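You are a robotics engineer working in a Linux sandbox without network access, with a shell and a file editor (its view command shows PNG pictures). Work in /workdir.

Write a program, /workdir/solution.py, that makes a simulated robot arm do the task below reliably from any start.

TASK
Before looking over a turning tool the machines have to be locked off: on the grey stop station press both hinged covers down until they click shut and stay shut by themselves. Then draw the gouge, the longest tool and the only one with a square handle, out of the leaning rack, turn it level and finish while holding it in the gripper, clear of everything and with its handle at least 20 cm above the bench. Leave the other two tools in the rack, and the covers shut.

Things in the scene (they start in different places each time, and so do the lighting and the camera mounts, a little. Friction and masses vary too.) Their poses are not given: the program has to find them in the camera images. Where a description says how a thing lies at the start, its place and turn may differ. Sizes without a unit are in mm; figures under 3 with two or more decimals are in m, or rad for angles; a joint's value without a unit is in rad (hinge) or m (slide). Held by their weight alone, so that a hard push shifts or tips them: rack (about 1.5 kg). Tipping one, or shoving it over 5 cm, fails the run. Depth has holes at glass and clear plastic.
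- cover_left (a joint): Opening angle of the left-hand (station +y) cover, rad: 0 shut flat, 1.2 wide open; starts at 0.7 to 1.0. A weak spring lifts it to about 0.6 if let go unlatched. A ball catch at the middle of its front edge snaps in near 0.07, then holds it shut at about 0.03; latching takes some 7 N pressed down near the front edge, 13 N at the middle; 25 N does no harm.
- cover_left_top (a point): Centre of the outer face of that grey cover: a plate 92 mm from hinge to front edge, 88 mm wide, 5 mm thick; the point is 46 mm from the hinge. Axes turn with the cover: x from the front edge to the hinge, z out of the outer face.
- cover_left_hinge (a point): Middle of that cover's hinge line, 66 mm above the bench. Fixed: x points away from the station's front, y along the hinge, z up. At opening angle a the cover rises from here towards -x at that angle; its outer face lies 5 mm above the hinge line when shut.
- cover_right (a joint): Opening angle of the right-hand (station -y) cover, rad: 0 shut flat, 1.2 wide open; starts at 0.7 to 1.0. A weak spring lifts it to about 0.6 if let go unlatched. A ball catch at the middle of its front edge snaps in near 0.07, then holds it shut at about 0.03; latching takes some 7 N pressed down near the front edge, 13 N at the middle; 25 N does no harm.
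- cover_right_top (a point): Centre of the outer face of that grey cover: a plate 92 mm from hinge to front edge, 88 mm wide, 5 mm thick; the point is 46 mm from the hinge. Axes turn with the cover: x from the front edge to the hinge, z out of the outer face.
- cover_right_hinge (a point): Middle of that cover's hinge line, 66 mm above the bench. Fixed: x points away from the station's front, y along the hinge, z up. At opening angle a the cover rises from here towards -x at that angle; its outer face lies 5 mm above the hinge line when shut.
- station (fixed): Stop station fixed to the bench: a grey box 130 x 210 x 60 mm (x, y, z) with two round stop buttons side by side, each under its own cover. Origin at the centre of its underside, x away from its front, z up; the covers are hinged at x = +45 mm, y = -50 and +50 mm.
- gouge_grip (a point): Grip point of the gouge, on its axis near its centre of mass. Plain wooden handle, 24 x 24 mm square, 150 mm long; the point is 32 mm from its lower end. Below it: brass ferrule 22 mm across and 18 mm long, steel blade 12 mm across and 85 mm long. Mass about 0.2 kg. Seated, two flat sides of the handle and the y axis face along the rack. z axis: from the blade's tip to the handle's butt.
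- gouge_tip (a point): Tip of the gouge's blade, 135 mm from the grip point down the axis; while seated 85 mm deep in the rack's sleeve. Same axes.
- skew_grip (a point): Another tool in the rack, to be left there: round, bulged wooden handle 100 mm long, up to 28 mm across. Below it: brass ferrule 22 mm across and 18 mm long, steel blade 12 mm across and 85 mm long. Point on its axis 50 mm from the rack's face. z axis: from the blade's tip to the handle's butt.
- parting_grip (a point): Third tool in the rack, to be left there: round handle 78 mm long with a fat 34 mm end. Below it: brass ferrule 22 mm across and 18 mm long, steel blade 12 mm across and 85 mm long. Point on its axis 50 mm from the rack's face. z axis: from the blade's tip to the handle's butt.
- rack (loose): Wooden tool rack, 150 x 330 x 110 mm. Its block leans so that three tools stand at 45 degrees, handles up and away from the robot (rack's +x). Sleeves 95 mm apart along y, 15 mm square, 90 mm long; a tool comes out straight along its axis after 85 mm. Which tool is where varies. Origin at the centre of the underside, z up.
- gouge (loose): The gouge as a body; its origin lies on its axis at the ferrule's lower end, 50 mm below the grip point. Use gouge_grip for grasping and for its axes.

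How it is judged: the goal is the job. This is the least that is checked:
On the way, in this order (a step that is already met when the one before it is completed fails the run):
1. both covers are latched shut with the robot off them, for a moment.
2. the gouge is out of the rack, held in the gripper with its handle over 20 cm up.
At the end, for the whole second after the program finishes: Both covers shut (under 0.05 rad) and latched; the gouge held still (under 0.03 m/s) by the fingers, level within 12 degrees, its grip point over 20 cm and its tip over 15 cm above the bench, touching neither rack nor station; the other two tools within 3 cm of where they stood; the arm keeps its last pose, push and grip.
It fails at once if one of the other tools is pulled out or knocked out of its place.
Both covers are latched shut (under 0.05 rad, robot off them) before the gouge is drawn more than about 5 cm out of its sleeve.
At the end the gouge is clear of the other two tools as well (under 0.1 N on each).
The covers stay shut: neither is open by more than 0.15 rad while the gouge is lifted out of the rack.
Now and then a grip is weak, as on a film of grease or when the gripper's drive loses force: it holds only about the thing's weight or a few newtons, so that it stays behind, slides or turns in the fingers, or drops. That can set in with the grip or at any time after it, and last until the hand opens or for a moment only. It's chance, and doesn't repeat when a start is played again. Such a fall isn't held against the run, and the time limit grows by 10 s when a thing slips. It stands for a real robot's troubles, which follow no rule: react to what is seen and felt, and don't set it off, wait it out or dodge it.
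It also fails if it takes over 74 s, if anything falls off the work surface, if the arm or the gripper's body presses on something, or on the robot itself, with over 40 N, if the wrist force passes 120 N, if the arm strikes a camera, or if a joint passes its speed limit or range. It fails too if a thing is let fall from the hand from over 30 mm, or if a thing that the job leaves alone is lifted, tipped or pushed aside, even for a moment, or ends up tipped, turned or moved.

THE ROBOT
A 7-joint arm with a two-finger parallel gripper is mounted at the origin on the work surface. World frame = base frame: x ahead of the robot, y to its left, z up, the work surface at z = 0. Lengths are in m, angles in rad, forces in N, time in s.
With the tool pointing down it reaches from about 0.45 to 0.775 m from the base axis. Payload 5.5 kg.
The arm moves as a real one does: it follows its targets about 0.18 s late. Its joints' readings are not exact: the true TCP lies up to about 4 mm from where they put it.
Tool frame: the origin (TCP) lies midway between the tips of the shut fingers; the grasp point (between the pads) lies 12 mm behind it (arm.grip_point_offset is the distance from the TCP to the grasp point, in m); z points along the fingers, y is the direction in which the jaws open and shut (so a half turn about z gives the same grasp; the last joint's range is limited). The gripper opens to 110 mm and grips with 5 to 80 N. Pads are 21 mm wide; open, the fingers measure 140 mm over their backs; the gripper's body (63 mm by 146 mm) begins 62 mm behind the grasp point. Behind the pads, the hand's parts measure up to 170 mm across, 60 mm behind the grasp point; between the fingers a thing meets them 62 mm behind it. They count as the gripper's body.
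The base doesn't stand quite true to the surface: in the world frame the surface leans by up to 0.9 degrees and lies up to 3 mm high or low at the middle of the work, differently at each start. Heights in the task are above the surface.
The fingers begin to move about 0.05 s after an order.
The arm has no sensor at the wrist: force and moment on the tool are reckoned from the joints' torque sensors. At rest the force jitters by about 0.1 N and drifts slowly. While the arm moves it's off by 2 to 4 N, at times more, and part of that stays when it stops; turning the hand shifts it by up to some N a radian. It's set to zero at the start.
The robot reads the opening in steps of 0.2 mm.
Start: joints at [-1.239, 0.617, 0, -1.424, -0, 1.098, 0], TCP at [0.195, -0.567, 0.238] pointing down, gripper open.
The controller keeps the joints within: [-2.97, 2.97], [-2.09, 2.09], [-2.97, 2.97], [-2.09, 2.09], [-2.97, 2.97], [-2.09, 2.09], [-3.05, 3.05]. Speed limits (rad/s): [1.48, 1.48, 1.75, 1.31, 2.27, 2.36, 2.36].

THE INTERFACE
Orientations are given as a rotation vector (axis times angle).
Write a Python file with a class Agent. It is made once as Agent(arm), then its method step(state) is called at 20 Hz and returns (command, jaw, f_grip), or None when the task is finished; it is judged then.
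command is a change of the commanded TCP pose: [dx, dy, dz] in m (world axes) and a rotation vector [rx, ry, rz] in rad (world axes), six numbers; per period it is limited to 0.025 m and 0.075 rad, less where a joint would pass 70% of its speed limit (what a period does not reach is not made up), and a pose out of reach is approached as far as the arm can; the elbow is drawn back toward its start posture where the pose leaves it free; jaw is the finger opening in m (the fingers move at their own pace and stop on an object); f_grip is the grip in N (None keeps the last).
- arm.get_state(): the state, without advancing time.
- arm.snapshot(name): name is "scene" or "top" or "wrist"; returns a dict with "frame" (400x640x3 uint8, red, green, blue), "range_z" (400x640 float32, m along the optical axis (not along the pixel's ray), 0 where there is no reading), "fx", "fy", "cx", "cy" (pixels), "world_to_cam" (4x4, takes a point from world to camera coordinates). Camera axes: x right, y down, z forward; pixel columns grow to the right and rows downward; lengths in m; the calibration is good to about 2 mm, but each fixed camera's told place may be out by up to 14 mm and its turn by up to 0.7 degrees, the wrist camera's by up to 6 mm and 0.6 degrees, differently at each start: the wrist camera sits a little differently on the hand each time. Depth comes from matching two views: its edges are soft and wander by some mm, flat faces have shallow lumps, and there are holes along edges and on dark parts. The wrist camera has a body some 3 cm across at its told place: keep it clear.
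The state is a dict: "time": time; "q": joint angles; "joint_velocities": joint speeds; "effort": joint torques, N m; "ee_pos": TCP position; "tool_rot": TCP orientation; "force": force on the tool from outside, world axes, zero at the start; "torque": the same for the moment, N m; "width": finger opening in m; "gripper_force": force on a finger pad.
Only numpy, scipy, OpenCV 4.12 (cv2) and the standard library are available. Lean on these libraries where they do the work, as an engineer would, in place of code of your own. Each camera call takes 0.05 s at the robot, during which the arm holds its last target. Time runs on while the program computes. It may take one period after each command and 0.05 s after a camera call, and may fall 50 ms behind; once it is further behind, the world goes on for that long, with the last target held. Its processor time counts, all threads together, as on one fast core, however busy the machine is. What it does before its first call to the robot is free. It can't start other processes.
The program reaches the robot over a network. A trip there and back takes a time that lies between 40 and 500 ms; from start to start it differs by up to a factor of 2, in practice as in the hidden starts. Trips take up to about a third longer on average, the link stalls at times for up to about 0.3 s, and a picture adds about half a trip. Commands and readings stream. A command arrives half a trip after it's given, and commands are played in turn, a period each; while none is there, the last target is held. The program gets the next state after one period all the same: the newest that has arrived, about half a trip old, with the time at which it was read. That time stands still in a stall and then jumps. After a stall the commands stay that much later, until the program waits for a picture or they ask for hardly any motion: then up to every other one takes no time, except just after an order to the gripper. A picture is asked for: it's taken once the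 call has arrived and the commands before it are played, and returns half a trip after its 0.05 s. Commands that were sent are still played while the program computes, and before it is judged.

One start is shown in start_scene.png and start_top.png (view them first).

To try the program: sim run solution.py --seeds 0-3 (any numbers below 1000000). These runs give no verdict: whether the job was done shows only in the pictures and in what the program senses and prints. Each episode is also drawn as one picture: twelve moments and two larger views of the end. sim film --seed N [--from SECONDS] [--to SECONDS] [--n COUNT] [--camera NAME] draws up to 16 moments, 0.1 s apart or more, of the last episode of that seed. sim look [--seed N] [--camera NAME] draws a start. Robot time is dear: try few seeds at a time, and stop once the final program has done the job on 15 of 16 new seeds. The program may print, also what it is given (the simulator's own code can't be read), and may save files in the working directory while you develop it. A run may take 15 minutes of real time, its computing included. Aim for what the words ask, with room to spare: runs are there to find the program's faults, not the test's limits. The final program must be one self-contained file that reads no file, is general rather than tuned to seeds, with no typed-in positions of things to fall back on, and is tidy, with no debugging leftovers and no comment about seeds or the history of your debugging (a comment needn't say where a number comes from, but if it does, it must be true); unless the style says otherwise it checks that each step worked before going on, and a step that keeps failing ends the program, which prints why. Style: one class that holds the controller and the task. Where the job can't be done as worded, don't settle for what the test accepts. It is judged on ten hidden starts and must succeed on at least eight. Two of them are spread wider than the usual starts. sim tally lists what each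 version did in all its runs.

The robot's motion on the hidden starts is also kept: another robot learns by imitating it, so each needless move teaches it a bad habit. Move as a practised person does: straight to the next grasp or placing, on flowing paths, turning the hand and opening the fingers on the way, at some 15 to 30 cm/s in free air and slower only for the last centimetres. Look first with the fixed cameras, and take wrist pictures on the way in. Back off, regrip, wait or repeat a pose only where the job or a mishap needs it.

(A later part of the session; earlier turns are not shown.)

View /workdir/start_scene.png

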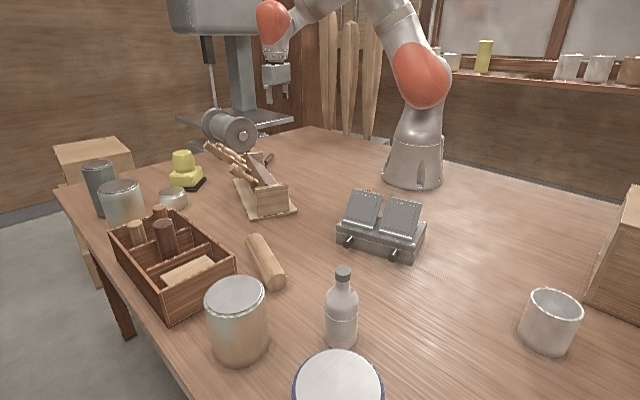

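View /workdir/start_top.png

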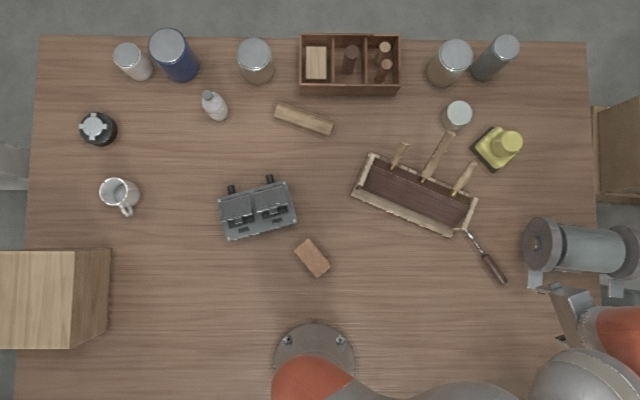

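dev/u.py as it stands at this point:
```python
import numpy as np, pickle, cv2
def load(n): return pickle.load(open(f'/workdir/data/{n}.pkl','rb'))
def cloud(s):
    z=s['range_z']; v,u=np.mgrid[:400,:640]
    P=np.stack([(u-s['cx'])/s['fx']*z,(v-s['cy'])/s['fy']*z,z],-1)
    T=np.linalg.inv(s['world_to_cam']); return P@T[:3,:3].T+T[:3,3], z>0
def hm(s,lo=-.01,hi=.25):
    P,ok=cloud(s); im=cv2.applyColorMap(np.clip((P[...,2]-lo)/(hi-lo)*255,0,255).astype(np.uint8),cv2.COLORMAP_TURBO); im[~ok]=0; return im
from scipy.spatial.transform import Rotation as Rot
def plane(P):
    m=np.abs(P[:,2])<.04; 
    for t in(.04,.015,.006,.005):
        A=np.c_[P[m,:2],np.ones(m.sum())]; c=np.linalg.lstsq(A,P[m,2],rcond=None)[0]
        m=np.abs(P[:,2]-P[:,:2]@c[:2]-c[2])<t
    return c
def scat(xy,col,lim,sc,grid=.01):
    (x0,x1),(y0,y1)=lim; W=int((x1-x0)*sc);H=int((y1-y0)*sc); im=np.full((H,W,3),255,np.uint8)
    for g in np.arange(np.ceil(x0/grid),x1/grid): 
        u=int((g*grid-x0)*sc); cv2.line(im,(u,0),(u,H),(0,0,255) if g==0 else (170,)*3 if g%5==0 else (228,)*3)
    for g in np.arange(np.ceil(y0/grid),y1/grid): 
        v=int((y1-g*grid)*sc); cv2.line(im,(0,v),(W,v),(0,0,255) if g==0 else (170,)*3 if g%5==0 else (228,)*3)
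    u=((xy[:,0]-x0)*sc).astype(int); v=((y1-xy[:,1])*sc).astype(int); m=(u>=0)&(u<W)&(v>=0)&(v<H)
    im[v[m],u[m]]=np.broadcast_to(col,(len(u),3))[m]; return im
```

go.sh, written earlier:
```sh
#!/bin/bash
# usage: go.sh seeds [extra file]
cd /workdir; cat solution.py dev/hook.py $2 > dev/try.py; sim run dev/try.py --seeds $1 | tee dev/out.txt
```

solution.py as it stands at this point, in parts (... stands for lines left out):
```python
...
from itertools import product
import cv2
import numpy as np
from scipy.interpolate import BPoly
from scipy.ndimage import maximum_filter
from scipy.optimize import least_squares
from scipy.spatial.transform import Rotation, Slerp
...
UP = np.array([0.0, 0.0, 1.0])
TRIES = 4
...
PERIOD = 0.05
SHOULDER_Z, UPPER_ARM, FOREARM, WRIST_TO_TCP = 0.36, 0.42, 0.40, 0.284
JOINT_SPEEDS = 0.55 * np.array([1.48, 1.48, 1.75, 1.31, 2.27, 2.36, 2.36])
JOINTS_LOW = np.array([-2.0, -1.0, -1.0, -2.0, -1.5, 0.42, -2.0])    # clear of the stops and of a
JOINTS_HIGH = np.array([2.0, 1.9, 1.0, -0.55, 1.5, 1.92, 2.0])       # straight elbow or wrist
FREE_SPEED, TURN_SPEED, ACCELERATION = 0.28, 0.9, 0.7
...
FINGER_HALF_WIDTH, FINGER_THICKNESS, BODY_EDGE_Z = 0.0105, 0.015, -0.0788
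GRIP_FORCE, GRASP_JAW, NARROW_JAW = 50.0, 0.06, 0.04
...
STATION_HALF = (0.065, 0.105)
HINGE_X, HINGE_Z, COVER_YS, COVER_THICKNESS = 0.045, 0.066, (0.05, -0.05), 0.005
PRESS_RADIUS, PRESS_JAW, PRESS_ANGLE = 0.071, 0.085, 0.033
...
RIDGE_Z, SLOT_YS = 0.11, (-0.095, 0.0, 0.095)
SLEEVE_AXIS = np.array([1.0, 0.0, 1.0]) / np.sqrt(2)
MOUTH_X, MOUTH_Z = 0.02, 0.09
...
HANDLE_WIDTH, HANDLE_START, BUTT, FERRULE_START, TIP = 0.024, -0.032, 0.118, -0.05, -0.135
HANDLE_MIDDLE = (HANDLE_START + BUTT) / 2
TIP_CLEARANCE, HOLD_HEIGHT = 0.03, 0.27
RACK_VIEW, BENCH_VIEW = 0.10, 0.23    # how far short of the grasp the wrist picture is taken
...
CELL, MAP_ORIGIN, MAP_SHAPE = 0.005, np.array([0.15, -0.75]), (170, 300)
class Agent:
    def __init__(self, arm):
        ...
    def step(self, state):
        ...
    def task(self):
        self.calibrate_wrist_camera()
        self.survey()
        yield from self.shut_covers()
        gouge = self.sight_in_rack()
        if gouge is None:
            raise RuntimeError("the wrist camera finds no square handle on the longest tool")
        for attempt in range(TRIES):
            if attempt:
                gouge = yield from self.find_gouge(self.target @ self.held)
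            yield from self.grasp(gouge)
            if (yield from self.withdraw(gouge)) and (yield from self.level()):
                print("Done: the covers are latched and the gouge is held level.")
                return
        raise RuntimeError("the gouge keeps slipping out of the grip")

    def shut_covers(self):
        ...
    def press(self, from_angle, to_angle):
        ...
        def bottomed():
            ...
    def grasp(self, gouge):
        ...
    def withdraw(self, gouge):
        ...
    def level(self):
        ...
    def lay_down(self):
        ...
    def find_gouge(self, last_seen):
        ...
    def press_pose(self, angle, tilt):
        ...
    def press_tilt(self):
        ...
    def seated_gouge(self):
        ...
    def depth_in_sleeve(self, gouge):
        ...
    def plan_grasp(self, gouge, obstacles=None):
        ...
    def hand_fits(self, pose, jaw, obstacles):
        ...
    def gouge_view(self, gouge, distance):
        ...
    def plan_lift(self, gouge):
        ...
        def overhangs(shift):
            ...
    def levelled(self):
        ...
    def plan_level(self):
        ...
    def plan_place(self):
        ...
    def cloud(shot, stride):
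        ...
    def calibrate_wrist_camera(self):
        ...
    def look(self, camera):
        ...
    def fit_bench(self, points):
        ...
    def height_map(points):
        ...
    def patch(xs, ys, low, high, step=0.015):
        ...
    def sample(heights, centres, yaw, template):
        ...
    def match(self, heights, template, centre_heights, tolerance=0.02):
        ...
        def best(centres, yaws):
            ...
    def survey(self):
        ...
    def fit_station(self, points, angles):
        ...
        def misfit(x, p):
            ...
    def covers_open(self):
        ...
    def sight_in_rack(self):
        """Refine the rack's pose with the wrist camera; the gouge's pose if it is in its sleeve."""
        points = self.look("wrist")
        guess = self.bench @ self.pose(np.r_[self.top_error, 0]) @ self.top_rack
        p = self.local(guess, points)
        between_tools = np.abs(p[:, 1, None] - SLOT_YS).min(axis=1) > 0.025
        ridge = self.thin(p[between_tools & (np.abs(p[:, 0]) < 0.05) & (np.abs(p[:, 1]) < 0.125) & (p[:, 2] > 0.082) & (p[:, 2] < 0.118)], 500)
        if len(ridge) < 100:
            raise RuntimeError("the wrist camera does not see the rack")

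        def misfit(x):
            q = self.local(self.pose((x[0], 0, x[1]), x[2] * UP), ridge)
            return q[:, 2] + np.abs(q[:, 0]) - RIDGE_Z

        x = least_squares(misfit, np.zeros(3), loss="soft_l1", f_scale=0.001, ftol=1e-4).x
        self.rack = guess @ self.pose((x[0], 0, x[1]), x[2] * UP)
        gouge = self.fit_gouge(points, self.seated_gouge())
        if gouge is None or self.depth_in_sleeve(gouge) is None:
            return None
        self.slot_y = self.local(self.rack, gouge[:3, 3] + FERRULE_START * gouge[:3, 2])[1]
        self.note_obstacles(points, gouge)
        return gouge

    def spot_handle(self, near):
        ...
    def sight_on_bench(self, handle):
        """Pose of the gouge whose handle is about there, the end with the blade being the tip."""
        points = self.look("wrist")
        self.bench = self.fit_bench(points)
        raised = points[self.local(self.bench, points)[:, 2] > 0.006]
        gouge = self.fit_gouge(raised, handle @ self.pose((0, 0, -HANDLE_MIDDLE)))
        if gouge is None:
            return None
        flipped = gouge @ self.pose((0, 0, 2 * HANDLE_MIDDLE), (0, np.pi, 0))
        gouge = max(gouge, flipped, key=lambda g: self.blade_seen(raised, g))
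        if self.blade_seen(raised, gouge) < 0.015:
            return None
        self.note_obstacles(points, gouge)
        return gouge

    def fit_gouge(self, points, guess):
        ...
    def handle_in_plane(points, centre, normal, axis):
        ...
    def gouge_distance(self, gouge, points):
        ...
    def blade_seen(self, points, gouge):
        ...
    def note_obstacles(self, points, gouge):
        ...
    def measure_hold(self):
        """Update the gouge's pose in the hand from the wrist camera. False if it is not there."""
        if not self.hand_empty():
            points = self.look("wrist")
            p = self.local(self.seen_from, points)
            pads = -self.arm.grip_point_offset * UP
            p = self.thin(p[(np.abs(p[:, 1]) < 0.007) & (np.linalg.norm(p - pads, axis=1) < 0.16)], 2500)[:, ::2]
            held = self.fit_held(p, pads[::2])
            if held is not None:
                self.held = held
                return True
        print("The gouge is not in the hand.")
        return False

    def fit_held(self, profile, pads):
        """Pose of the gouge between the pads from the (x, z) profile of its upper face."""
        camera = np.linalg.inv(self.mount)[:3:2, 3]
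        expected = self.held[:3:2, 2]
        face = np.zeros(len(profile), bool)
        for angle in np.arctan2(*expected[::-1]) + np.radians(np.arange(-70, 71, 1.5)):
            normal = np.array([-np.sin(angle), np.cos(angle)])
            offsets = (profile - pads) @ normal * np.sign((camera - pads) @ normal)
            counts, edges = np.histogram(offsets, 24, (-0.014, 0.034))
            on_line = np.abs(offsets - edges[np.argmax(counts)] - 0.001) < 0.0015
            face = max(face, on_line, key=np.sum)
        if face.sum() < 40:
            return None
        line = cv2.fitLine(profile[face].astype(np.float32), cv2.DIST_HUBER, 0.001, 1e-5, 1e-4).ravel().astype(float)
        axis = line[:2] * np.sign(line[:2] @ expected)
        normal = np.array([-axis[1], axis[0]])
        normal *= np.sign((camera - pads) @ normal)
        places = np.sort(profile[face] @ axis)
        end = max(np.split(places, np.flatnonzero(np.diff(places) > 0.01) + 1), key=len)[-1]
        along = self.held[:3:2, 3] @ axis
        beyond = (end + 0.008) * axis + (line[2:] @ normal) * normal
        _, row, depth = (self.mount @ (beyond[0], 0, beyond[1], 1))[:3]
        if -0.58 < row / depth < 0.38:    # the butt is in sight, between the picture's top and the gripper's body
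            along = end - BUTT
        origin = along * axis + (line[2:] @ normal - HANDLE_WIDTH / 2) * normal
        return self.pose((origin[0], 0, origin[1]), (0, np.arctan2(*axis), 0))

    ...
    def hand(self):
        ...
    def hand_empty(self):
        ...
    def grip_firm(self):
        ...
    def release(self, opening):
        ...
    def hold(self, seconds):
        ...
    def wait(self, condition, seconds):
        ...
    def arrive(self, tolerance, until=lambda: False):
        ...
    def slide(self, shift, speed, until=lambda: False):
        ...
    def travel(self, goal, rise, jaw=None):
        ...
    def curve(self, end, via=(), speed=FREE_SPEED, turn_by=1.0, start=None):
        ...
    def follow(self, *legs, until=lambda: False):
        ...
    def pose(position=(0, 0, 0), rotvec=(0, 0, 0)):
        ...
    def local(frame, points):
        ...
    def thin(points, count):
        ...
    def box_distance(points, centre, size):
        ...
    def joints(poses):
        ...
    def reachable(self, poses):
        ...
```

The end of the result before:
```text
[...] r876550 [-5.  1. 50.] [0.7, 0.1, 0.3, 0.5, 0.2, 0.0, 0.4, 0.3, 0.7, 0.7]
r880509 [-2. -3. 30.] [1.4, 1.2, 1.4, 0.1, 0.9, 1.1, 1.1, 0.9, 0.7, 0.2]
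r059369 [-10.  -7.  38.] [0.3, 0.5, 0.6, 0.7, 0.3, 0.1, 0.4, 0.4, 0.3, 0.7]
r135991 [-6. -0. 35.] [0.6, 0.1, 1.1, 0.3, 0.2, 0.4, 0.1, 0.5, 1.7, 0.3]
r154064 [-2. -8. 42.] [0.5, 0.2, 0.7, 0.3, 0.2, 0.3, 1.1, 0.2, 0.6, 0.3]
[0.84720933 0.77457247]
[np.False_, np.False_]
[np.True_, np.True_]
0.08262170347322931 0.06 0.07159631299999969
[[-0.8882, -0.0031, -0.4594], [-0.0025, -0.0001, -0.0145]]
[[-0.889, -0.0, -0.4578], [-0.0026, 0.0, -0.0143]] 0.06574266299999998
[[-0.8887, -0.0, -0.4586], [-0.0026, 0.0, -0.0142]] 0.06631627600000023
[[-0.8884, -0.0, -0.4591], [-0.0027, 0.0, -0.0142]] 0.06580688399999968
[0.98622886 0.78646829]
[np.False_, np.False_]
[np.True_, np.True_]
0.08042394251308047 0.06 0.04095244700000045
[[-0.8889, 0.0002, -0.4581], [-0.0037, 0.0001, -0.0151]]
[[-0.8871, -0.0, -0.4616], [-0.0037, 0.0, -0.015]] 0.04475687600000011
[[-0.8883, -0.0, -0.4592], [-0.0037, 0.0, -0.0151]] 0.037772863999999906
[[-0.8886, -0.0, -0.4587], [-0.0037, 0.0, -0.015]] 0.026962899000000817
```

```bash
cd /workdir; export OPENBLAS_NUM_THREADS=1; python3 - <<'E'
s=open('solution.py').read()
def R(a,b):
    global s
    assert s.count(a)==1,a
    s=s.replace(a,b)
R('''        if gouge is None or self.depth_in_sleeve(gouge) is None:
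            return None
        self.slot_y = self.local(self.rack, gouge[:3, 3] + FERRULE_START * gouge[:3, 2])[1]
        self.note_obstacles(points, gouge)
        return gouge
''','''        if gouge is None:
            return None
        self.slot_y = self.local(self.rack, gouge[:3, 3] + FERRULE_START * gouge[:3, 2])[1]
        self.note_obstacles(points, gouge)
        return gouge
''')
R("0.16)], 2500)","0.16)], 1500)")
R('''            counts, edges = np.histogram(offsets, 24, (-0.014, 0.034))
            on_line = np.abs(offsets - edges[np.argmax(counts)] - 0.001) < 0.0015
''','''            bins = np.round((offsets - HANDLE_WIDTH / 2) / 0.002).astype(int)
            counts = np.bincount(bins[np.abs(bins) <= 12] + 12, minlength=1)
            on_line = np.abs(offsets - HANDLE_WIDTH / 2 - 0.002 * (np.argmax(counts) - 12)) < 0.0015
''')
open('solution.py','w').write(s)
E
cd dev;  python3 t6.py | sed 's/catch.*st 0//'; python3 t3.py | tail -8; cd ..; dev/go.sh 100-107
```

```text
r752454 [ 57.5 125.9] [ 0.4 47.9 -0.6] 1.0  dy 8.0 g 1.0 [(176, 0.0), (144, 0.0)]
r755895 [ 59.3 127.7] [ 0.5 47.8 -0.7] 1.0  dy 7.8 g 0.3 [(189, 0.0), (168, 0.0)]
r759458 [ 59.3 128.1] [ 0.4 47.8  0.1] 1.0  dy 3.1 g 1000.0 [(170, 0.0), (119, 0.0)]
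r759790 [ 59.9 127.9] [-0.3 48.  -0.1] 1.0  dy 0.6 g 0.3 [(134, 0.0), (110, 0.0)]
r862143 [ 58.8 127.1] [ 0.5 47.7  0.2] 1.0  dy 2.2 g 0.9 [(199, 0.0), (156, 0.0)]
r874219 [ 59.9 128.7] [-0.2 47.6 -0.1] 1.0  dy -3.0 g 0.9 [(194, 0.0), (140, 0.0)]
r876550 [ 58.2 126.5] [-0.3 47.9  0.6] 1.0  dy -2.2 g 0.3 [(189, 0.0), (163, 0.0)]
r880509 [ 60.1 127.2] [ 0.2 47.9 -0.2] 1.0  dy -2.5 g 0.3 [(188, 0.0), (147, 0.0)]
r059369 [ 58.3 126.4] [-0.1 47.9  0.3] 1.0  dy 5.4 g 0.6 [(190, 0.0), (165, 0.0)]
r122596 [ 58.7 127.4] [ 0.3 47.7 -0.3] 1.0  dy 3.7 g 0.3 [(214, 0.0), (170, 0.0)]
r135991 [ 59.  127.8] [-0.3 48.   0.2] 1.0  dy 1.3 g 0.2 [(216, 0.0), (176, 0.0)]
r154064 [ 59.6 128.7] [ 0.4 47.8  0.3] 1.0  dy 9.9 g 1000.0 [(120, 0.0), (103, 0.0)]
[0.98622886 0.78646829]
[np.False_, np.False_]
[np.True_, np.True_]
0.08042394251308047 0.06 0.028754423000000084
[[-0.8889, 0.0002, -0.4581], [-0.0037, 0.0001, -0.0151]]
[[-0.888, -0.0, -0.4598], [-0.0037, 0.0, -0.015]] 0.014283654000000201
[[-0.8874, -0.0, -0.461], [-0.0037, 0.0, -0.015]] 0.014060870000000225
[[-0.8875, -0.0, -0.4609], [-0.0038, 0.0, -0.015]] 0.016859234
seed 100: ran (14.7 s, 0.61 s of it while the program computed)
  peaks (forces smoothed over 0.04 s; joint_speed as a share of its limit): {'wrist_N': 23.43, 'joint_speed': 0.54}
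  printed:
    6.87 press [0.55  0.282] tilt 0.00 [(10.7, 4), (8.9, 22), (7.7, 28), (6.2, 17), (4.9, 6), (4.1, 5), (3.5, 5)] last 3.2 5.2
    8.82 gouge [0.6   0.001 0.127] [ 0.75 -0.06  0.66] depth 0.07963333368204502
    10.56 grasped [-0.      0.     -0.0125] ang -118.6 w 0.0237 f 50 [-0.6  4.3  5.5] [ 0.    0.69  0.   -1.7  -0.01  0.52  0.08]
    11.51 hold True [-0.0001  0.     -0.0122] ang -118.5 world [ 0.681 -0.005  0.201] pitch 41.3 w 0.0237 f 50
    13.18 hold True [-0.0002  0.     -0.0122] ang -118.6 world [ 0.629 -0.005  0.27 ] pitch 0.1 w 0.0237 f 50
    Done: the covers are latched and the gouge is held level.
    log r434925
seed 101: ran (14.24 s, 0.64 s of it while the program computed)
  peaks (forces smoothed over 0.04 s; joint_speed as a share of its limit): {'wrist_N': 26.57, 'joint_speed': 0.54}
  printed:
    6.38 press [0.459 0.168] tilt 0.00 [(10.0, 2), (8.5, 10), (6.9, 32), (5.6, 18), (4.5, 1), (3.7, 0)] last 3.3 0.6
    8.32 gouge [ 0.513 -0.109  0.129] [ 0.73 -0.11  0.68] depth 0.07869073932313729
    10.12 grasped [ 0.      0.     -0.0125] ang -124.4 w 0.0237 f 50 [-4.6 -5.   8.1] [-0.25  0.59  0.03 -1.87 -0.    0.54 -0.08]
    11.07 hold True [-0.0005  0.     -0.0118] ang -124.2 world [ 0.59  -0.12   0.204] pitch 42.5 w 0.0237 f 50
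    12.78 hold True [-0.0006  0.     -0.0116] ang -124.3 world [ 0.569 -0.115  0.27 ] pitch 0.1 w 0.0237 f 50
    Done: the covers are latched and the gouge is held level.
    log r427360
seed 102: ran (14.99 s, 0.47 s of it while the program computed)
  peaks (forces smoothed over 0.04 s; joint_speed as a share of its limit): {'wrist_N': 29.01, 'joint_speed': 0.54}
  printed:
    6.54 press [0.498 0.274] tilt 0.00 [(10.2, 10), (9.0, 38), (7.3, 18), (5.6, 3), (4.4, 2), (3.7, 2)] last 3.4 3.1
    9.04 gouge [ 0.504 -0.216  0.125] [ 0.65 -0.36  0.67] depth 0.07914556058037407
    10.68 grasped [ 0.     -0.     -0.0125] ang -118.6 w 0.0237 f 50 [-1.1 -0.6  1.9] [-0.34  0.61 -0.07 -1.87  0.04  0.43  0.07]
    11.62 hold True [-0.0002  0.     -0.0122] ang -118.8 world [ 0.573 -0.254  0.199] pitch 41.9 w 0.0237 f 50
    13.52 hold True [-0.0002  0.     -0.0122] ang -118.6 world [ 0.572 -0.255  0.27 ] pitch -0.2 w 0.0237 f 50
    Done: the covers are latched and the gouge is held level.
    log r425367
seed 103: ran (14.67 s, 0.7 s of it while the program computed)
  peaks (forces smoothed over 0.04 s; joint_speed as a share of its limit): {'wrist_N': 22.19, 'joint_speed': 0.53}
  printed:
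    6.66 press [0.46  0.137] tilt 0.00 [(10.5, 8), (8.6, 24), (6.9, 10), (5.4, 6), (4.4, 3), (3.8, 1)] last 3.3 1.1
    8.75 gouge [ 0.495 -0.214  0.126] [ 0.73 -0.14  0.67] depth 0.07771938021805569
    10.48 grasped [ 0.      0.     -0.0125] ang -118.6 w 0.0237 f 50 [-2.5  3.1  4.1] [-0.49  0.59  0.07 -1.9   0.05  0.43 -0.29]
    11.43 hold True [-0.0002  0.     -0.0121] ang -118.9 world [ 0.572 -0.229  0.2  ] pitch 42.3 w 0.0237 f 50
    13.16 hold True [-0.0002  0.     -0.0121] ang -118.7 world [ 0.58  -0.231  0.27 ] pitch -0.2 w 0.0237 f 50
    Done: the covers are latched and the gouge is held level.
    log r426440
seed 104: ran (14.59 s, 0.11 s of it while the program computed)
  peaks (forces smoothed over 0.04 s; joint_speed as a share of its limit): {'wrist_N': 27.84, 'joint_speed': 0.54}
  printed:
    6.41 press [0.55  0.319] tilt 0.00 [(9.3, 14), (7.9, 34), (6.7, 20), (5.1, 4), (4.1, 2), (3.5, 2)] last 3.2 2.4
    8.62 gouge [ 0.542 -0.074  0.126] [ 0.74 -0.07  0.66] depth 0.08069139477036887
    10.35 grasped [ 0.     -0.     -0.0125] ang -118.6 w 0.0237 f 50 [-0.9 -0.1  2.9] [-0.12  0.61 -0.02 -1.87  0.04  0.44 -0.07]
    11.35 hold True [-0.0001  0.     -0.0123] ang -118.8 world [ 0.622 -0.082  0.202] pitch 41.7 w 0.0237 f 50
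    13.07 hold True [-0.0002  0.     -0.0122] ang -118.9 world [ 0.621 -0.081  0.27 ] pitch 0.1 w 0.0237 f 50
    Done: the covers are latched and the gouge is held level.
    log r474253
seed 105: ran (14.22 s, 0.09 s of it while the program computed)
  peaks (forces smoothed over 0.04 s; joint_speed as a share of its limit): {'wrist_N': 29.81, 'joint_speed': 0.54}
  printed:
    6.39 press [0.564 0.269] tilt 0.00 [(10.3, 1), (8.8, 33), (7.4, 25), (5.9, 8), (4.6, 1), (3.8, 1)] last 3.3 1.2
    8.04 gouge [0.578 0.063 0.129] [0.73 0.16 0.66] depth 0.08158483852143958
    9.68 grasped [ 0.     -0.     -0.0125] ang -118.6 w 0.0237 f 50 [-4.4 -2.1  1.2] [ 0.05  0.66  0.05 -1.76 -0.01  0.5  -0.12]
    10.68 hold True [-0.0001  0.     -0.0124] ang -118.7 world [0.658 0.081 0.205] pitch 41.7 w 0.0237 f 50
    12.53 hold True [-0.0001  0.     -0.0123] ang -118.8 world [0.616 0.077 0.27 ] pitch 0.0 w 0.0237 f 50
    Done: the covers are latched and the gouge is held level.
    log r476041
seed 106: ran (14.37 s, 0.11 s of it while the program computed)
  peaks (forces smoothed over 0.04 s; joint_speed as a share of its limit): {'wrist_N': 28.61, 'joint_speed': 0.52}
  printed:
    6.23 press [0.61  0.185] tilt 0.00 [(11.0, 4), (9.0, 12), (7.7, 37), (6.5, 24), (5.1, 9), (4.1, 5), (3.6, 4)] last 3.2 4.6
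    8.48 gouge [ 0.591 -0.202  0.126] [ 0.73 -0.08  0.68] depth 0.08176350026628801
    10.22 grasped [ 0.      0.     -0.0125] ang -118.6 w 0.0237 f 50 [-1.8 -1.7  3.4] [-0.41  0.73  0.06 -1.63  0.08  0.56 -0.34]
    11.21 hold True [-0.0002  0.     -0.0121] ang -118.5 world [ 0.672 -0.211  0.203] pitch 42.5 w 0.0237 f 50
    12.88 hold True [-0.0002  0.     -0.0121] ang -118.5 world [ 0.594 -0.185  0.27 ] pitch -0.0 w 0.0237 f 50
    Done: the covers are latched and the gouge is held level.
    log r478686
seed 107: ran (14.52 s, 0.09 s of it while the program computed)
  peaks (forces smoothed over 0.04 s; joint_speed as a share of its limit): {'wrist_N': 25.92, 'joint_speed': 0.53}
  printed:
    6.21 press [0.506 0.278] tilt 0.00 [(10.2, 3), (8.9, 31), (7.3, 21), (5.7, 9), (4.5, 3), (3.7, 0)] last 3.3 0.9
    8.76 gouge [ 0.569 -0.194  0.127] [ 0.74 -0.    0.67] depth 0.08135433145206228
    10.39 grasped [ 0.      0.     -0.0125] ang -118.6 w 0.0237 f 50 [2.  0.6 2.9] [-0.4   0.69  0.05 -1.69  0.11  0.54 -0.45]
    11.38 hold True [-0.0001  0.     -0.0124] ang -118.7 world [ 0.65  -0.194  0.204] pitch 42.1 w 0.0237 f 50
    13.04 hold True [-0.0001  0.     -0.0123] ang -118.8 world [ 0.611 -0.179  0.27 ] pitch 0.1 w 0.0237 f 50
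    Done: the covers are latched and the gouge is held level.
    log r488309
seed 100 drawn, picture: /workdir/pics/film_34_100.png
seed 101 drawn, picture: /workdir/pics/film_34_101.png
seed 102 drawn, picture: /workdir/pics/film_34_102.png
seed 103 drawn, picture: /workdir/pics/film_34_103.png
seed 104 drawn, picture: /workdir/pics/film_34_104.png
seed 105 drawn, picture: /workdir/pics/film_34_105.png
seed 106 drawn, picture: /workdir/pics/film_34_106.png
seed 107 drawn, picture: /workdir/pics/film_34_107.png
8 run
```

```bash
cd /workdir/dev; export OPENBLAS_NUM_THREADS=1; cat > t8.py <<'E'
import sys,glob,os; sys.path.insert(0,'..')
from u import *
import solution as S, time
class A:
    grip_point_offset=.0125
    def snapshot(s,n): return s.s
ar=A(); rng=np.random.default_rng(0)
tr=[]; orig=S.Agent.handle_in_plane
def spy(p,c,n,ax):
    g=orig(p,c,n,ax); tr.append((n.round(2),c.round(3),g is not None)); return g
S.Agent.handle_in_plane=staticmethod(spy)
for f in sorted(glob.glob('../data/r*.pkl'),key=os.path.getmtime)[5:]:
    d=pickle.load(open(f,'rb')); sh=d['shots']; a=S.Agent(ar)
    if [s[0] for s in sh[:5]]!=['wrist','top','wrist','scene','wrist'] or sh[4][2]['time']!=sh[3][2]['time']: continue
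    def use(i): a.state=sh[i][2]; ar.s=sh[i][1]
    use(0); a.calibrate_wrist_camera(); use(1); a.survey(); use(2); P=a.look('wrist'); a.fit_station(P,(.85,.85)); te=a.top_error.copy()
    use(4); y0=a.slot_y; g=a.sight_in_rack(); eg=[]; dep=a.depth_in_sleeve(g)
    for k in range(12):
        tr.clear(); a.slot_y=y0; e=rng.uniform(-.02,.02,2); a.top_error=te+e; g2=a.sight_in_rack(); eg.append((len(tr),-1 if g2 is None else round(float(np.linalg.norm(g2[:3,3]-g[:3,3])*1e3),1)))
        if g2 is None: print('FAIL',e,a.local(a.seated_gouge(),g[:3,3]).round(3),tr[:3])
    print(f[-11:-4],'%.4f'%dep,np.max(eg,0))
E
python3 t8.py
```

```text
r752454 0.0828 [1.  0.9]
r755895 0.0802 [1.  0.4]
r759458 0.0801 [1.  0.8]
r759790 0.0799 [1.  0.3]
r862143 0.0810 [1.  1.2]
r874219 0.0791 [1. 1.]
FAIL [-0.01827732  0.01290825] [ 0.082 -0.012  0.007] []
r876550 0.0821 [1.  0.7]
r880509 0.0801 [1.  0.6]
r059369 0.0820 [1.  0.7]
r122596 0.0808 [1.  0.2]
r135991 0.0805 [1.  0.4]
r154064 0.0796 [1.  0.5]
r425367 0.0791 [1.  1.1]
r426440 0.0777 [1.  0.9]
r427360 0.0787 [1.  0.4]
r434925 0.0796 [1.  0.4]
r474253 0.0807 [1.  0.7]
r476041 0.0816 [1.  0.5]
r478686 0.0818 [1.  0.6]
r488309 0.0814 [1.  0.9]
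```

```bash
cd /workdir; export OPENBLAS_NUM_THREADS=1; python3 - <<'E'
s=open('solution.py').read()
def R(a,b):
    global s
    assert s.count(a)==1,a
    s=s.replace(a,b)
R('''        x = least_squares(misfit, np.zeros(3), loss="soft_l1", f_scale=0.001, ftol=1e-4).x
''','''        crest = np.median(ridge[ridge[:, 2] > np.percentile(ridge[:, 2], 80), 0])
        x = least_squares(misfit, (crest, 0, 0), loss="soft_l1", f_scale=0.001, x_scale=(0.003, 0.003, 0.03), ftol=1e-4).x
''')
R("(np.abs(p[:, 0]) < 0.05) & (np.abs(p[:, 1]) < 0.125)","(np.abs(p[:, 0]) < 0.06) & (np.abs(p[:, 1]) < 0.125)")
R('''        self.slot_y = self.local(self.rack, gouge''','''        # The handle's lower end blurs into the rack's face, so its place along the axis comes from the butt.
        p = self.local(gouge, points)
        along = p[(np.abs(p[:, :2]).max(axis=1) < 0.014) & (np.abs(p[:, 2] - BUTT) < 0.03), 2]
        gouge = gouge @ self.pose((0, 0, np.percentile(along, 97) - BUTT))
        self.slot_y = self.local(self.rack, gouge''')
open('solution.py','w').write(s)
E
cd dev; sed -i 's/range(12)/range(30)/; s/uniform(-.02,.02,2)/uniform(-.025,.025,2)/' t8.py; python3 t8.py; cat ../solution.py | sed -n 70,215p; awk 'length>135' ../solution.py
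```

```text
r752454 0.0852 [1.  0.2]
r755895 0.0836 [1.  0.2]
r759458 0.0843 [1.  0.2]
r759790 0.0831 [1.  0.2]
r862143 0.0843 [1.  0.2]
r874219 0.0841 [1.  0.1]
r876550 0.0853 [1.  0.2]
r880509 0.0847 [1.  0.1]
r059369 0.0851 [1.  0.2]
r122596 0.0849 [1.  0.1]
r135991 0.0848 [1.  0.2]
r154064 0.0837 [1.  0.1]
r425367 0.0839 [1.  0.3]
r426440 0.0832 [1.  0.2]
r427360 0.0846 [1.  0.2]
r434925 0.0841 [1.  0.2]
r474253 0.0841 [1.  0.1]
r476041 0.0840 [1.  0.3]
r478686 0.0846 [1.  0.2]
r488309 0.0845 [1.  0.1]
            return None
        shift = pose[:3, 3] - self.target[:3, 3]
        turn = Rotation.from_matrix(pose[:3, :3] @ self.target[:3, :3].T).as_rotvec()
        self.target = pose
        return np.r_[shift, turn], self.jaw, GRIP_FORCE

    # ------------------------------------------------------------------ the task

    def task(self):
        self.calibrate_wrist_camera()
        self.survey()
        yield from self.shut_covers()
        gouge = self.sight_in_rack()
        if gouge is None:
            raise RuntimeError("the wrist camera finds no square handle on the longest tool")
        for attempt in range(TRIES):
            if attempt:
                gouge = yield from self.find_gouge(self.target @ self.held)
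            yield from self.grasp(gouge)
            if (yield from self.withdraw(gouge)) and (yield from self.level()):
                print("Done: the covers are latched and the gouge is held level.")
                return
        raise RuntimeError("the gouge keeps slipping out of the grip")

    def shut_covers(self):
        """Latch both covers. They are checked from over the gouge, the hand's next stop."""
        angles = (0.85, 0.85)
        for attempt in range(TRIES):
            self.jaw = PRESS_JAW
            view = self.station @ self.pose((HINGE_X, 0, 0.21), (0, np.pi + self.press_tilt(), 0))
            yield from self.travel(view, rise=0.09)
            angles = self.fit_station(self.look("wrist"), angles)
            yield from self.press(max(angles), PRESS_ANGLE - 0.008 * attempt)
            yield from self.travel(self.gouge_view(self.seated_gouge(), RACK_VIEW), rise=0.22, jaw=GRASP_JAW)
            still_open = self.covers_open()
            if not any(still_open):
                return
            print("A cover did not latch; pressing again.")
            angles = np.where(still_open, 0.6, PRESS_ANGLE)
        raise RuntimeError("the covers do not stay shut")

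    def press(self, from_angle, to_angle):
        """Swing the covers down through their catches, stopping short of the hard stop."""
        tilt = self.press_tilt()
        start = from_angle + 0.08
        swing = np.array([self.press_pose(a, tilt) for a in np.linspace(start, 0.17, 30)])
        latch = np.array([self.press_pose(a, tilt) for a in np.linspace(0.17, to_angle, 10)])
        lead_in = swing[0, :3, 3] + 6 * (swing[0, :3, 3] - swing[1, :3, 3])
        idle, pushes = self.state["force"][2], []

        def bottomed():
            pushes.append(self.state["force"][2] - idle)
            return pushes[-1] > 45

        yield from self.follow(self.curve(swing[0], [lead_in], 0.2), (swing, 0.13), (latch, 0.035), until=bottomed)
        yield from self.arrive(0.0008, until=bottomed)
        for _ in range(2):
            clicked = np.any(np.maximum.accumulate(pushes) - pushes > 10)
            if bottomed() or clicked or pushes[-1] < 12:
                return
            yield self.pose(-0.0007 * UP) @ self.target
            yield from self.arrive(0.0002, until=bottomed)

    def grasp(self, gouge):
        """Close the fingers on the handle's flats; regrip if the hand feels weak."""
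        pose, self.jaw = self.plan_grasp(gouge, self.nearby)
        opening = self.jaw
        near = pose @ self.pose((0, 0, -0.02))
        lead_in = near[:3, 3] - 0.5 * np.linalg.norm(near[:3, 3] - self.target[:3, 3]) * near[:3, 2]
        yield from self.follow(self.curve(near, [lead_in], 0.2, turn_by=0.6), self.curve(pose, speed=0.08, start=near))
        yield from self.hold(0.15)
        self.held = np.linalg.inv(pose) @ gouge
        for _ in range(TRIES):
            self.jaw = 0.0
            yield from self.wait(self.grip_firm, 1.6)
            if self.grip_firm() or self.hand_empty():
                return
            print("The grip feels weak; regripping.")
            yield from self.release(opening)
        raise RuntimeError("the gripper does not close firmly on the handle")

    def withdraw(self, gouge):
        """Draw the gouge out of its sleeve, or lift it from where it lies. True if it came."""
        depth = self.depth_in_sleeve(gouge)
        if depth is None:
            yield from self.follow(self.plan_lift(gouge), until=self.hand_empty)
            return self.measure_hold()
        # The gouge sags in its sleeve: midway between the two axes the blade runs free.
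        axis = (gouge[:3, 2] + self.rack[:3, :3] @ SLEEVE_AXIS) / 2
        yield from self.slide((depth + TIP_CLEARANCE) * axis, 0.15, until=self.hand_empty)
        if not self.measure_hold():
            return False
        left = self.depth_in_sleeve(self.target @ self.held)
        if left is None:
            return True
        if left < 0:
            yield from self.slide((left + TIP_CLEARANCE) * axis, 0.15, until=self.hand_empty)
            return True
        print("The gouge slid in the fingers; seating it to regrip.")
        yield from self.slide(-max(depth - left - 0.004, 0.001) * axis, 0.08)
        yield from self.release(GRASP_JAW)
        return False

    def level(self):
        """Turn the gouge level at the holding height. True once it is seen to rest there."""
        for _ in range(TRIES):
            planned, goal = self.held, self.plan_level()
            if goal is None:
                break
            rise = np.clip(goal[2, 3] - self.target[2, 3], 0, 0.06)
            yield from self.follow(self.curve(goal, [self.target[:3, 3] + rise * UP, goal[:3, 3]]), until=self.hand_empty)
            yield from self.arrive(0.003, until=self.hand_empty)
            if not self.measure_hold():
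                return False
            if not self.grip_firm():
                break
            moved = np.linalg.inv(planned) @ self.held
            if moved[2, 2] > np.cos(0.05) and np.linalg.norm(moved[:3, 3]) < 0.008:
                return True
            print("The gouge moved in the fingers; levelling it again.")
        yield from self.lay_down()
        return False

    def lay_down(self):
        """Put the gouge on a free patch of the bench, so that it can be gripped afresh."""
        print("The hold is not secure; laying the gouge down to regrip.")
        place = self.plan_place()
        above = self.pose(HOLD_HEIGHT * UP) @ place
        near = self.pose(0.03 * UP) @ place
        yield from self.follow(self.curve(above, [self.target[:3, 3] + 0.05 * UP]), until=self.hand_empty)
        idle = self.state["force"][2]
        yield from self.follow(self.curve(near, speed=0.15), self.curve(place, speed=0.04, start=near),
                               until=lambda: self.hand_empty() or self.state["force"][2] - idle > 15)
        yield from self.arrive(0.003)
        yield from self.release(GRASP_JAW)

    def find_gouge(self, last_seen):
        """Find a gouge that has left the hand, and end with the hand over it."""
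        yield from self.release(GRASP_JAW)
        seated, gouge = self.seated_gouge(), None
        if np.hypot(*self.local(seated, last_seen[:3, 3])[:2]) < 0.02:
            yield from self.travel(self.gouge_view(seated, RACK_VIEW), rise=0.08)
            gouge = self.sight_in_rack()
        elif last_seen[2, 3] < 0.05:
            handle = last_seen @ self.pose((0, 0, HANDLE_MIDDLE))
            yield from self.travel(self.gouge_view(handle, BENCH_VIEW), rise=0.15)
            p = self.thin(p[np.all(np.abs(p[:, :2]) < np.add(STATION_HALF, reach), axis=1) & (p[:, 2] > 0.052) & (p[:, 2] < 0.16)], 900)
        ridge = self.thin(p[between_tools & (np.abs(p[:, 0]) < 0.06) & (np.abs(p[:, 1]) < 0.125) & (p[:, 2] > 0.082) & (p[:, 2] < 0.118)], 500)
```

```bash
cd /workdir; export OPENBLAS_NUM_THREADS=1; python3 - <<'E'
s=open('solution.py').read()
def R(a,b):
    global s
    assert s.count(a)==1,a
    s=s.replace(a,b)
R('''            p = self.thin(p[np.all(np.abs(p[:, :2]) < np.add(STATION_HALF, reach), axis=1) & (p[:, 2] > 0.052) & (p[:, 2] < 0.16)], 900)
''','''            over = np.all(np.abs(p[:, :2]) < np.add(STATION_HALF, reach), axis=1)
            p = self.thin(p[over & (p[:, 2] > 0.052) & (p[:, 2] < 0.16)], 900)
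''')
R('''        ridge = self.thin(p[between_tools & (np.abs(p[:, 0]) < 0.06) & (np.abs(p[:, 1]) < 0.125) & (p[:, 2] > 0.082) & (p[:, 2] < 0.118)], 500)
''','''        ridge = self.thin(p[between_tools & np.all(np.abs(p - 0.1 * UP) < (0.06, 0.125, 0.018), axis=1)], 500)
''')
open('solution.py','w').write(s)
E
cd dev; cat > t9.py <<'E'
import sys,io,contextlib; sys.path.insert(0,'..')
from u import *
import solution as S
class A: grip_point_offset=.0125
rng=np.random.default_rng(1)
class D(S.Agent):
    def calibrate_wrist_camera(s): pass
    def survey(s): s.bench=np.eye(4)
    def look(s,c): return None
    def fit_station(s,p,a): return (1.0,.8)
    def covers_open(s): return [0,0]
    def sight_in_rack(s): s.nearby=np.zeros((0,3)); return s.seated_gouge()
    def measure_hold(s): return True
st0=load('g0')['st']; allq=[]; bad=0; clear=[]
for k in range(250):
    a=D(A()); sp=(rng.uniform(.35,.7),rng.uniform(.1,.48),rng.uniform(-.6,.6)); rp=(rng.uniform(.38,.66),rng.uniform(-.34,.0),rng.uniform(-.65,.45))
    if sp[1]-rp[1]<.3: continue
    a.station=a.pose((*sp[:2],0),sp[2]*S.UP); a.rack=a.pose((*rp[:2],0),rp[2]*S.UP); a.slot_y=rng.choice(S.SLOT_YS)
    st=dict(st0); T=[]; J=[]; o=io.StringIO(); mx=0
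    with contextlib.redirect_stdout(o):
        while (r:=a.step(st)) is not None:
            T.append(a.target); J.append(a.jaw); mx=max(mx,np.linalg.norm(r[0][:3])/.025,np.linalg.norm(r[0][3:])/.075)
            st=dict(st,ee_pos=a.target[:3,3],tool_rot=Rot.from_matrix(a.target[:3,:3]).as_rotvec(),width=max(a.jaw,.024),gripper_force=50*(a.jaw==0))
    if 'Done' not in o.getvalue(): print(np.round(sp,2),np.round(rp,2),a.slot_y,'r=%.2f'%np.hypot(*a.seated_gouge()[:2,3]),o.getvalue().strip()); continue
    q=a.joints(T); allq.append(np.r_[q.min(0),q.max(0),mx])
    # clearance of fingertips to handles and rack before the wrist picture, and of the gouge to its neighbours afterwards
    obs=np.vstack([(a.rack@np.c_[.02+t*.74,np.full(20,y),.09+t*.67,np.ones(20)].T).T[:,:3] for y in S.SLOT_YS for t in [np.linspace(0,.168 if y==a.slot_y else .118,20)]])
    n=J.index(0.0); c=min(np.linalg.norm((t@[0,s*(j/2+.007),z,1])[:3]-obs,axis=1).min() for t,j in zip(T[:n-22],J) for s in(1,-1) for z in (0,-.03))
    nb=obs[np.abs(a.local(a.rack,obs)[:,1]-a.slot_y)>.01]; c2=min(np.linalg.norm((t@a.held@[0,0,z,1])[:3]-nb,axis=1).min() for t in T[n:] for z in np.linspace(-.135,.118,9))
    clear.append((c,c2))
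    if q[:,3].min()<-2.05 or q[:,3].max()>-.35 or q[:,5].max()>2.02 or q[:,5].min()<.25 or c<.03: print('tight',np.round(sp,2),np.round(rp,2),a.slot_y,q[:,[3,5]].min(0).round(2),q[:,[3,5]].max(0).round(2),round(c,3))
allq=np.array(allq); print(len(allq),allq[:,:7].min(0).round(2),allq[:,7:].max(0).round(2),np.min(clear,0))
E
python3 t9.py
```

```text
tight [0.37 0.34 0.42] [ 0.55 -0.25  0.27] 0.0 [-2.05  0.57] [-0.57  1.84] 0.084
tight [0.67 0.41 0.46] [ 0.56 -0.26  0.2 ] 0.095 [-1.85  0.57] [-0.18  1.91] 0.079
tight [ 0.36  0.41 -0.53] [ 0.41 -0.01  0.18] -0.095 [-2.08  0.49] [-0.93  1.86] 0.074
tight [0.38 0.45 0.15] [ 0.41 -0.3  -0.14] 0.095 [-2.1   0.54] [-0.85  1.9 ] 0.074
tight [ 0.36  0.42 -0.54] [ 0.61 -0.06  0.37] 0.0 [-2.08  0.52] [-0.59  1.85] 0.084
tight [0.66 0.44 0.48] [ 0.41 -0.21 -0.15] 0.0 [-1.91  0.52] [-0.32  1.92] 0.074
tight [0.36 0.41 0.52] [ 0.63 -0.1   0.09] 0.095 [-2.1   0.47] [-0.61  1.86] 0.084
tight [0.67 0.34 0.58] [ 0.58 -0.06  0.33] 0.095 [-1.82  0.52] [-0.35  1.89] 0.079
tight [ 0.45  0.47 -0.13] [ 0.52 -0.28  0.25] 0.095 [-2.05  0.53] [-0.65  1.89] 0.079
tight [0.63 0.44 0.57] [ 0.48 -0.25 -0.53] 0.0 [-1.89  0.49] [-0.32  1.9 ] 0.079
tight [ 0.64  0.45 -0.06] [ 0.58 -0.19 -0.34] -0.095 [-1.89  0.47] [-0.3   1.89] 0.084
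tight [ 0.37  0.43 -0.2 ] [ 0.47 -0.07 -0.3 ] -0.095 [-2.09  0.53] [-0.88  1.9 ] 0.074
tight [0.4  0.47 0.5 ] [ 0.42 -0.01 -0.36] -0.095 [-2.09  0.57] [-1.05  1.9 ] 0.068
tight [0.64 0.47 0.41] [ 0.38 -0.18 -0.  ] 0.0 [-1.94  0.6 ] [-0.32  1.92] 0.068
tight [0.64 0.41 0.52] [ 0.65 -0.21  0.18] 0.095 [-1.87  0.54] [-0.19  1.84] 0.084
tight [ 0.69  0.39 -0.05] [ 0.54 -0.23  0.43] 0.0 [-1.83  0.6 ] [-0.25  1.8 ] 0.08
tight [0.64 0.46 0.39] [ 0.51 -0.06  0.15] 0.0 [-1.89  0.45] [-0.2   1.91] 0.079
tight [ 0.36  0.43 -0.2 ] [ 0.53 -0.07  0.11] -0.095 [-2.09  0.55] [-0.65  1.91] 0.079
tight [0.41 0.44 0.51] [ 0.58 -0.26 -0.13] -0.095 [-2.08  0.48] [-0.61  1.76] 0.089
tight [0.36 0.39 0.27] [ 0.46 -0.18  0.16] 0.0 [-2.08  0.47] [-0.75  1.85] 0.079
tight [0.68 0.42 0.08] [ 0.63 -0.03  0.2 ] 0.095 [-1.86  0.46] [-0.27  1.89] 0.084
tight [0.61 0.45 0.34] [ 0.53 -0.16 -0.49] -0.095 [-1.9   0.48] [-0.26  1.9 ] 0.079
217 [-1.24  0.03  0.   -2.1  -0.44  0.42 -1.92] [ 0.91  1.32  0.   -0.18  1.02  1.92  1.44  0.6 ] [0.05973565 0.09502901]
```

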